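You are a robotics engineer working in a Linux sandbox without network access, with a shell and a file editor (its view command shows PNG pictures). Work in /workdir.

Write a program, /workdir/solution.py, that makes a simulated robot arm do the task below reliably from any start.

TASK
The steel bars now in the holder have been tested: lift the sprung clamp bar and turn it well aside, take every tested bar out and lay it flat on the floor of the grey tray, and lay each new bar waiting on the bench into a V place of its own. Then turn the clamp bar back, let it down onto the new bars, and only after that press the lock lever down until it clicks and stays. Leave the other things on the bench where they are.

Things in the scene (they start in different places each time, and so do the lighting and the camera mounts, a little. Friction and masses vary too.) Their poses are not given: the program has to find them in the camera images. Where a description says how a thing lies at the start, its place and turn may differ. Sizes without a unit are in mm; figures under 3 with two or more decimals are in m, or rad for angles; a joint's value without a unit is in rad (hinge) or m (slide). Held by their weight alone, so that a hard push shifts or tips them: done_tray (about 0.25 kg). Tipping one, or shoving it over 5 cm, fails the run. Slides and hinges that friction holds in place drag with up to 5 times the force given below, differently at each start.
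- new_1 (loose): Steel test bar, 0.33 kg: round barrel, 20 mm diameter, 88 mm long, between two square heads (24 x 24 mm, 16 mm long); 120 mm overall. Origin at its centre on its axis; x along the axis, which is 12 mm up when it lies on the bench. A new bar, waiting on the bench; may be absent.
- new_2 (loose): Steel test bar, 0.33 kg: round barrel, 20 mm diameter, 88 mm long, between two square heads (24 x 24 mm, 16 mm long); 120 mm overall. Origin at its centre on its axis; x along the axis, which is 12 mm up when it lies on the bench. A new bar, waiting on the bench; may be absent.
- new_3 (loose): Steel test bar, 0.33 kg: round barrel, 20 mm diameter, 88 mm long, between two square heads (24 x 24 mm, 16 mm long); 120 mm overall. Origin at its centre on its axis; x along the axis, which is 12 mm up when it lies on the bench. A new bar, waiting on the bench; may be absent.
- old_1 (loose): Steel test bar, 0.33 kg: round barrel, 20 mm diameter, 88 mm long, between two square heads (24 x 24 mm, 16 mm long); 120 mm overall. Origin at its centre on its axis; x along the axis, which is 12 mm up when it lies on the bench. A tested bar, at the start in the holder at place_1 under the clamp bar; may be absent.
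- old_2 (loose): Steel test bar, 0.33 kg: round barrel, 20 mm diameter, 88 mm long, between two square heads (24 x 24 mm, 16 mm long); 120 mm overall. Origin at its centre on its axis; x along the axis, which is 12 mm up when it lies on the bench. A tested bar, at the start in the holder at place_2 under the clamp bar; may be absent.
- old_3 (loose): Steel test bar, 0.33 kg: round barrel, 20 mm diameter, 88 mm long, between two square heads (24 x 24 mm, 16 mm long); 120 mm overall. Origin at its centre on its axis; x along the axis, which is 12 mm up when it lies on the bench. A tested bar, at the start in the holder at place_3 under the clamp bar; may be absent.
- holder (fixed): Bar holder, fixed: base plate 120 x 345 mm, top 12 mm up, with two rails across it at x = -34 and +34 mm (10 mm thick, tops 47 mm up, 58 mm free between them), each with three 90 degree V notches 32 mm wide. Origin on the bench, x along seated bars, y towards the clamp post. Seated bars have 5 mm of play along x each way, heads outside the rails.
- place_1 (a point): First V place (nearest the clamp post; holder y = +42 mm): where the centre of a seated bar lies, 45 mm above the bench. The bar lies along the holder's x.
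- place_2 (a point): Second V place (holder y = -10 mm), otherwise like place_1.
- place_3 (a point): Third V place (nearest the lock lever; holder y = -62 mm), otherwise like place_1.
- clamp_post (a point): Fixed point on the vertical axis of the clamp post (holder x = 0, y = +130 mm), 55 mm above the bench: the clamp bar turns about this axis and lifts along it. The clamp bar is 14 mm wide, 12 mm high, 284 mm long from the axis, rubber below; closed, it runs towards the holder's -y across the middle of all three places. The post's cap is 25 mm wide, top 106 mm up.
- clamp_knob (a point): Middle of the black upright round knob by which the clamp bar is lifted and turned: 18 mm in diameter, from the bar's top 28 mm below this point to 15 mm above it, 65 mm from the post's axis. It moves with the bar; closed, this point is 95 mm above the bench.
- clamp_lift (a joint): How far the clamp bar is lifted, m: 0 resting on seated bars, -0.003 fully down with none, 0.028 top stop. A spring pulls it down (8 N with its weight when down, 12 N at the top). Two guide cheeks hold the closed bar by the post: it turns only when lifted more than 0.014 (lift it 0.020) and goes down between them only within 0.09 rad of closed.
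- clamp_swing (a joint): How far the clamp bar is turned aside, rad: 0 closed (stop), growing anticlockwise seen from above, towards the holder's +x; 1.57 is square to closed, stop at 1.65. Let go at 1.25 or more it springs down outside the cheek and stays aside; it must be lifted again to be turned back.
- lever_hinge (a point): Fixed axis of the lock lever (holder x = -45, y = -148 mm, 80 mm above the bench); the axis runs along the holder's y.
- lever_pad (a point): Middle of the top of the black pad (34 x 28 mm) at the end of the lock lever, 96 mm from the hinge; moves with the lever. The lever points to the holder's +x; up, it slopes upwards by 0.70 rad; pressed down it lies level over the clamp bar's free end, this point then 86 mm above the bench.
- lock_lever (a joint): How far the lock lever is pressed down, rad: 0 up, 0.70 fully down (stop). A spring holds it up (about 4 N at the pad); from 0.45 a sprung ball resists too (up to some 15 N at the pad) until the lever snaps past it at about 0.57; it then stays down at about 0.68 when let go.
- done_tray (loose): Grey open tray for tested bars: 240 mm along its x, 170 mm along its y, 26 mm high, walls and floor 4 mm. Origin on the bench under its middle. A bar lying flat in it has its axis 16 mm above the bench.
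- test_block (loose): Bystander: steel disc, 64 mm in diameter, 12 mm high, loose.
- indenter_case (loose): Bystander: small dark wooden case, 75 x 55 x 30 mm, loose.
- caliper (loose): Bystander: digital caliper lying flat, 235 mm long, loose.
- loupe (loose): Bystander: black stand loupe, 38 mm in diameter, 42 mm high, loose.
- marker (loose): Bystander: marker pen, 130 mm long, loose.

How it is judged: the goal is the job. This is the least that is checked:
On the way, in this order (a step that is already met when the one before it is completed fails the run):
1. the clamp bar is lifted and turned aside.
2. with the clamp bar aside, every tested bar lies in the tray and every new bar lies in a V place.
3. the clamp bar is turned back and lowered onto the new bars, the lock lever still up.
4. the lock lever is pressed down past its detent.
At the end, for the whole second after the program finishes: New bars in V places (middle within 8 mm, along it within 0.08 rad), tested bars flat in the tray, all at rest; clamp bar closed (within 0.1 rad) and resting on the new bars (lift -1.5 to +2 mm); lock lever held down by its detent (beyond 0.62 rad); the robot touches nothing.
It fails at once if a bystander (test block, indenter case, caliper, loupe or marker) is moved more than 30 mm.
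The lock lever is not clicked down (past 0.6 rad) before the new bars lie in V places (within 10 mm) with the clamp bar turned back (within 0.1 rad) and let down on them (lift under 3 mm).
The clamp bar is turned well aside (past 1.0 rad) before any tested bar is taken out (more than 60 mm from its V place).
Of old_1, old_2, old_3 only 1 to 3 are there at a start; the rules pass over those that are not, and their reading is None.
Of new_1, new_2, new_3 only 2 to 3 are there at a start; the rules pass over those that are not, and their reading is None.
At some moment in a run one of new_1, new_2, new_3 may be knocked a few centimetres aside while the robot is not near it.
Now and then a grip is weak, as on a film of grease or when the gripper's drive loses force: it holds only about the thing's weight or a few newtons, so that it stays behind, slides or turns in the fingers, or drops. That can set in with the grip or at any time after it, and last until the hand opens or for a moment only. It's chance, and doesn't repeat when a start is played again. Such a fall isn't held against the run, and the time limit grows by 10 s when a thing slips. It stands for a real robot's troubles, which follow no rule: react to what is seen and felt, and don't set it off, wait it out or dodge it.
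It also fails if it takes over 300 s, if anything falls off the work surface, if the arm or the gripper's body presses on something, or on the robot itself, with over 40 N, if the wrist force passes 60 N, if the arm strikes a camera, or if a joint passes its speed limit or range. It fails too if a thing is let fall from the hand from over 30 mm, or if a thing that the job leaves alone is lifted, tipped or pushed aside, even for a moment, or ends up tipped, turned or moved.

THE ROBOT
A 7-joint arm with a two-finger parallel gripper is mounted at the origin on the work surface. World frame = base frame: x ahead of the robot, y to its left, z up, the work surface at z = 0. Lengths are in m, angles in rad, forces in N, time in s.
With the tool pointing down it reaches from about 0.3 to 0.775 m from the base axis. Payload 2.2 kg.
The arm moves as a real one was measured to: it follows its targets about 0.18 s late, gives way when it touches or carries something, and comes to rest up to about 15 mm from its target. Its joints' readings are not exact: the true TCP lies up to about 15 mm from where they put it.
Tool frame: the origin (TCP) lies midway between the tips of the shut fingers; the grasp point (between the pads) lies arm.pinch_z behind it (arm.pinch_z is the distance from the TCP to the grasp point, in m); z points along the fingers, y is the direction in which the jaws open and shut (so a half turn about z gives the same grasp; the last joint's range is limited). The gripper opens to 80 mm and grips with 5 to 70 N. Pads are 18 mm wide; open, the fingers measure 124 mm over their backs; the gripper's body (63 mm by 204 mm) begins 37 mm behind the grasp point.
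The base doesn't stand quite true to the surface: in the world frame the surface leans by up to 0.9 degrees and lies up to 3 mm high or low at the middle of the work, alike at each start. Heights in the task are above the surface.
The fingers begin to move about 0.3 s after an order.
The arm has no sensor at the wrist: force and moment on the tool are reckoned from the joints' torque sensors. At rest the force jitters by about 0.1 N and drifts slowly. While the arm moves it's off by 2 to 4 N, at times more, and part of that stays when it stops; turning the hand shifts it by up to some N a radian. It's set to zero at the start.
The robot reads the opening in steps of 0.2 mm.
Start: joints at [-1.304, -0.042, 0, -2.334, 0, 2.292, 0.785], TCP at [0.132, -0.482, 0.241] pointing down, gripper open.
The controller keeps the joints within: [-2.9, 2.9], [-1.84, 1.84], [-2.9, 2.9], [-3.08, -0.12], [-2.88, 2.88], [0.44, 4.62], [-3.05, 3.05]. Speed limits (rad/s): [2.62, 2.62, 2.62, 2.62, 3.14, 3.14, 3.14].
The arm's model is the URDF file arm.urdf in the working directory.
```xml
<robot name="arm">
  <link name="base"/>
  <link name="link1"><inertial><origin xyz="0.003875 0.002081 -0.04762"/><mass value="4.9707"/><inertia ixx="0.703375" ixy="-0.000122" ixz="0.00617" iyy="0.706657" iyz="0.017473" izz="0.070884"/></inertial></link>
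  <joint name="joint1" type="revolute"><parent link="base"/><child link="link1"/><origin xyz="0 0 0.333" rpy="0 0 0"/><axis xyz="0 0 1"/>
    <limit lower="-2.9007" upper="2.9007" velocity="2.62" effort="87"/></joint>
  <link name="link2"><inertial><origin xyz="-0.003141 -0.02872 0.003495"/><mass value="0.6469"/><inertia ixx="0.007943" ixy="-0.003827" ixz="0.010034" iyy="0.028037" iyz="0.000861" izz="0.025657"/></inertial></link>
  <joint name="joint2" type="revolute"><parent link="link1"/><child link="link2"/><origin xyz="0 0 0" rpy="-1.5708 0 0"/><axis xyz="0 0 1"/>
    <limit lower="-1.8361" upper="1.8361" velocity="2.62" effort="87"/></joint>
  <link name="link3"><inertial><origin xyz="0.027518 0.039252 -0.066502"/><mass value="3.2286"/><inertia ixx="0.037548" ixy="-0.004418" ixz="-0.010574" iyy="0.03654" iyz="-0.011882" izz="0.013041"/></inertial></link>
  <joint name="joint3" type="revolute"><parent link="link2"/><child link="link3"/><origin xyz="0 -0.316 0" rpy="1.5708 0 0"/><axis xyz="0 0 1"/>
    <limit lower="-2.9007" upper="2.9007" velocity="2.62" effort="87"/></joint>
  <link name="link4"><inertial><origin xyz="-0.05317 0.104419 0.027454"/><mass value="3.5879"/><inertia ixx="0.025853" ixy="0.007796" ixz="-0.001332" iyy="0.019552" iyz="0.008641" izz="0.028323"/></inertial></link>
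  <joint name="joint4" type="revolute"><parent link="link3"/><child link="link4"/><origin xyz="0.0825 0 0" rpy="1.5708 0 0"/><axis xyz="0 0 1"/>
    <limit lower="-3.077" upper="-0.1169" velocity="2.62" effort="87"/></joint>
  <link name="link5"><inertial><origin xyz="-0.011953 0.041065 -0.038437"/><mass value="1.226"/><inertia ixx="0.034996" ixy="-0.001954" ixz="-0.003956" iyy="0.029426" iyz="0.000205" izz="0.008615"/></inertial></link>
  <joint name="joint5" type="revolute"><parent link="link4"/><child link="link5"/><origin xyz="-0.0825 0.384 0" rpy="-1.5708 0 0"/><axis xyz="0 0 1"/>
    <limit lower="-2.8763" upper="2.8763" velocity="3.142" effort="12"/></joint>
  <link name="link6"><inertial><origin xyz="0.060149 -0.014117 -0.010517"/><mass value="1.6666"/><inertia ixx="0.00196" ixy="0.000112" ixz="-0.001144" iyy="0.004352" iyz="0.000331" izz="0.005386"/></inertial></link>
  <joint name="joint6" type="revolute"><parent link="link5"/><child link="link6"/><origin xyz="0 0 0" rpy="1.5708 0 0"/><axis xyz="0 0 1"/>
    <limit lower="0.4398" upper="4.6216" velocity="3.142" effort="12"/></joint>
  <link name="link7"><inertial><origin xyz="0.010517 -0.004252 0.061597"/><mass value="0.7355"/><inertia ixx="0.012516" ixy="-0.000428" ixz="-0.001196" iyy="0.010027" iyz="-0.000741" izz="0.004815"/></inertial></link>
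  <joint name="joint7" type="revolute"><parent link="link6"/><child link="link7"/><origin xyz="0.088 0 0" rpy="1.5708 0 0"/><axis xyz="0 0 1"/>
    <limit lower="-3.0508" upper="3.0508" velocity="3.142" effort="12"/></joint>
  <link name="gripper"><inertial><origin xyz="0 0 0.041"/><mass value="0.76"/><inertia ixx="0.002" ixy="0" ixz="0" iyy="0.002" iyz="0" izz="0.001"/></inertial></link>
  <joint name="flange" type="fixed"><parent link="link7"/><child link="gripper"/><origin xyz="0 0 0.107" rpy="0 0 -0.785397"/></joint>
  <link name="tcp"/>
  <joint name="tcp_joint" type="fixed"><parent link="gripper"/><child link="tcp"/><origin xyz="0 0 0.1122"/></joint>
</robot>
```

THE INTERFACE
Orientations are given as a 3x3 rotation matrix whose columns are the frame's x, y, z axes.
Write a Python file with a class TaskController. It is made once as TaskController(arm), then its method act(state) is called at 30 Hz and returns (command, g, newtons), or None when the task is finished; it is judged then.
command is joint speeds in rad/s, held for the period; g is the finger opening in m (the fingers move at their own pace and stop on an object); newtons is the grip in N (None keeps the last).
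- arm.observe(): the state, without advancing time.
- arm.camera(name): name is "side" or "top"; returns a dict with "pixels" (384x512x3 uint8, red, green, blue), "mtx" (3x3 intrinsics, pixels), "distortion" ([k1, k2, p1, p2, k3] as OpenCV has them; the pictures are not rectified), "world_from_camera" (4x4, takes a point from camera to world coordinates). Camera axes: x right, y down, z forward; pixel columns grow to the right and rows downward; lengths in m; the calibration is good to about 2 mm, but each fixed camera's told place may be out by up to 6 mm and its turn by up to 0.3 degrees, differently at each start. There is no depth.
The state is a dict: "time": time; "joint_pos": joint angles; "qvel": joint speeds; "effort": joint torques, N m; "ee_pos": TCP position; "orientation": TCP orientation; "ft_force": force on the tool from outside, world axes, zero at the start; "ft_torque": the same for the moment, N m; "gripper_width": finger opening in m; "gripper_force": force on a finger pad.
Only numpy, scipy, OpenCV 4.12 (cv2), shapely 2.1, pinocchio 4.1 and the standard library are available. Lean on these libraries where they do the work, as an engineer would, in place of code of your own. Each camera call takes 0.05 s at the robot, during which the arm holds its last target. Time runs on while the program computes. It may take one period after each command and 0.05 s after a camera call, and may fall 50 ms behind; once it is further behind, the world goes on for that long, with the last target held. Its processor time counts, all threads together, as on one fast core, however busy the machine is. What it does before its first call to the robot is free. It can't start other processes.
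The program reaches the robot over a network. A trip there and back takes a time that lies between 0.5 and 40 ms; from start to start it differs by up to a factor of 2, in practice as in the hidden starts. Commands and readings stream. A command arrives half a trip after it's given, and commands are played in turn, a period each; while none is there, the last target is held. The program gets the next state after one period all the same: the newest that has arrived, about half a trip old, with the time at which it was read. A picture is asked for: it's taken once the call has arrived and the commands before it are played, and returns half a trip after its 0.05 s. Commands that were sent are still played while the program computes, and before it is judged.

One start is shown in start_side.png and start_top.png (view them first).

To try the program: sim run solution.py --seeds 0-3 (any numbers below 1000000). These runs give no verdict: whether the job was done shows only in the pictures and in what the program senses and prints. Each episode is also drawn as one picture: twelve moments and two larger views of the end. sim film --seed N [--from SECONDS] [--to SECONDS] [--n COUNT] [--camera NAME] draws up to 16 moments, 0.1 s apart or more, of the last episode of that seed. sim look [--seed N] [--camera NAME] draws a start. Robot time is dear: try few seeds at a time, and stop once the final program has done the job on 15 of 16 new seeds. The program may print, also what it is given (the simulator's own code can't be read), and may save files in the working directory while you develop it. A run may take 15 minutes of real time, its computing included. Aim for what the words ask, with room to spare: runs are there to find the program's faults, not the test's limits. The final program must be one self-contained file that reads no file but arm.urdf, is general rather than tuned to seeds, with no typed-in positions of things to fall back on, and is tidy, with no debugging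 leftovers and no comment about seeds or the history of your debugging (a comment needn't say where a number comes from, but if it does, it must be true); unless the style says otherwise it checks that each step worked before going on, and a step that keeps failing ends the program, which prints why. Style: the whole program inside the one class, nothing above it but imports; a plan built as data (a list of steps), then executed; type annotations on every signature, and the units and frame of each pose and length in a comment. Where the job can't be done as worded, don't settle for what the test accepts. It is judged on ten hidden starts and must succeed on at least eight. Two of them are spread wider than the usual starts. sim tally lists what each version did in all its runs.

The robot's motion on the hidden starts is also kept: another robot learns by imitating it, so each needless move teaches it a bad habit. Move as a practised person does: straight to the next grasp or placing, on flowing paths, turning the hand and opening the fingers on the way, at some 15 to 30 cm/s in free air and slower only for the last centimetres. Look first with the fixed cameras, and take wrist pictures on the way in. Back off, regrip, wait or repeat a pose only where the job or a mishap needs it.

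View /workdir/start_side.png

View /workdir/start_top.png

```bash
cd /workdir; ls -la; sim --help; sim run --help; sim look --help; sim film --help; nproc; python -V; pip list 2>/dev/null
```

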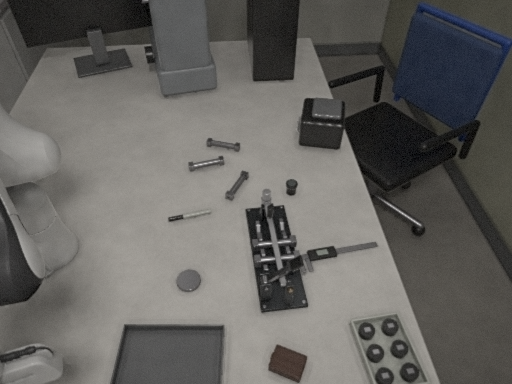

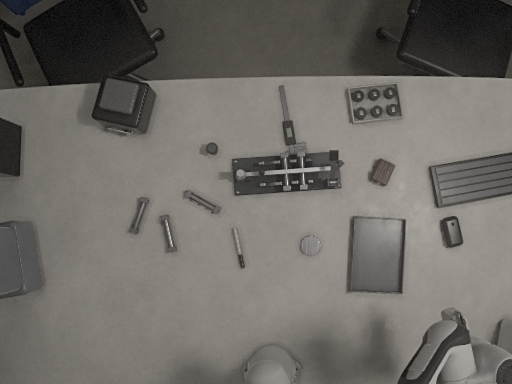

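```text
total 516
drwxr-xr-x  3 agent agent   4096 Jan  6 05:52 .
drwxr-xr-x 23 root  root    4096 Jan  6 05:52 ..
-rw-r--r--  1 agent agent   3568 Jan  1  1970 arm.urdf
drwxr-xr-x  2 agent agent   4096 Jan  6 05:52 pics
-rw-r--r--  1 agent agent 267767 Jan  1  1970 start_side.png
-rw-r--r--  1 agent agent 241216 Jan  1  1970 start_top.png
usage: sim [-h] {run,look,film,tally} ...

positional arguments:
  {run,look,film,tally}

options:
  -h, --help            show this help message and exit
usage: sim run [-h] [--seeds SEEDS] [--film] program

positional arguments:
  program

options:
  -h, --help     show this help message and exit
  --seeds SEEDS
  --film
usage: sim look [-h] [--seed SEED] [--camera CAMERA]

options:
  -h, --help       show this help message and exit
  --seed SEED
  --camera CAMERA
usage: sim film [-h] [--seed SEED] [--from START] [--to STOP] [--n N]
                [--camera CAMERA]

options:
  -h, --help       show this help message and exit
  --seed SEED
  --from START
  --to STOP
  --n N
  --camera CAMERA
4
Python 3.13.15
```

```bash
cd /workdir; ls pics; cat > grab.py <<'E'
import numpy as np, pickle, os, time
class TaskController:
    def __init__(self, arm):
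        self.arm=arm
        d={}
        d['state']=arm.observe()
        for n in ('top','side'):
            d[n]=[arm.camera(n) for _ in range(4)]
        d['pinch']=arm.pinch_z
        print([a for a in dir(arm) if not a.startswith('_')], arm.pinch_z)
        print(d['state'])
        for n in ('top','side'):
            print({k:v for k,v in d[n][0].items() if k!='pixels'})
        os.makedirs('data',exist_ok=True)
        k=len(os.listdir('data'))
        pickle.dump(d,open('data/%d_%d.pkl'%(time.time()*1000,os.getpid()),'wb'))
    def act(self,s): return None
E
time sim run grab.py --seeds 0; ls data pics; sim look --seed 1; python -c "import matplotlib"; python -c "import mujoco"
```

```text
seed 0: ran (1.77 s)
  peaks (forces smoothed over 0.04 s; joint_speed as a share of its limit): {'wrist_N': 0.07, 'joint_speed': 0.0}
  printed:
    ['PlanningError', 'camera', 'observe', 'pinch_z'] 0.0088
    {'time': 0.0, 'joint_pos': array([-1.30410314e+00, -4.28533853e-02,  1.06636714e-04, -2.33746447e+00,
           -7.50889275e-08,  2.29241155e+00,  7.85406356e-01]), 'qvel': array([-0.00240697, -0.0007693 , -0.00224764,  0.00029631,  0.00121052,
            0.00368127,  0.00023864]), 'effort': array([-2.80333206e-01, -2.69673018e+01, -3.14831919e-01,  2.09588800e+01,
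            4.65096929e-01,  2.34107222e+00,  2.08974322e-02]), 'ee_pos': array([ 0.13149691, -0.48111881,  0.24036402]), 'orientation': array([[ 2.63636129e-01, -9.64622024e-01, -5.84358142e-04],
           [-9.64619694e-01, -2.63636777e-01,  2.12049160e-03],
           [-2.19953120e-03,  4.64517330e-06, -9.99997581e-01]]), 'ft_force': array([0., 0., 0.]), 'ft_torque': array([-0.0014874 , -0.0009621 , -0.00223728]), 'gripper_force': 0.0, 'gripper_width': 0.080541}
    {'mtx': array([[415.73959083,   0.        , 253.60858372],
           [  0.        , 415.73959083, 190.51484432],
           [  0.        ,   0.        ,   1.        ]]), 'distortion': array([-0.1364936,  0.       ,  0.       ,  0.       ,  0.       ]), 'world_from_camera': array([[-0.00737752, -0.99553122,  0.09414432,  0.44252628],
           [-0.99996795,  0.0070519 , -0.003791  ,  0.03641717],
           [ 0.00311016, -0.09416927, -0.99555134,  1.31297739],
           [ 0.        ,  0.        ,  0.        ,  1.        ]])}
    {'mtx': array([[411.47960322,   0.        , 250.65518734],
           [  0.        , 411.47960322, 198.57656259],
           [  0.        ,   0.        ,   1.        ]]), 'distortion': array([0.00329866, 0.        , 0.        , 0.        , 0.        ]), 'world_from_camera': array([[ 0.99831836, -0.02893749,  0.0502302 ,  0.50001886],
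           [-0.05552841, -0.7261581 ,  0.6852817 , -0.74553507],
           [ 0.01664474, -0.68691851, -0.72654382,  0.93395125],
           [ 0.        ,  0.        ,  0.        ,  1.        ]])}
1 run
data:
1799214781316_902.pkl

pics:
picture: /workdir/pics/look_1.png

real	0m4.253s
user	0m0.027s
sys	0m0.012s
Traceback (most recent call last):
  File "<string>", line 1, in <module>
    import matplotlib
ModuleNotFoundError: No module named 'matplotlib'
```

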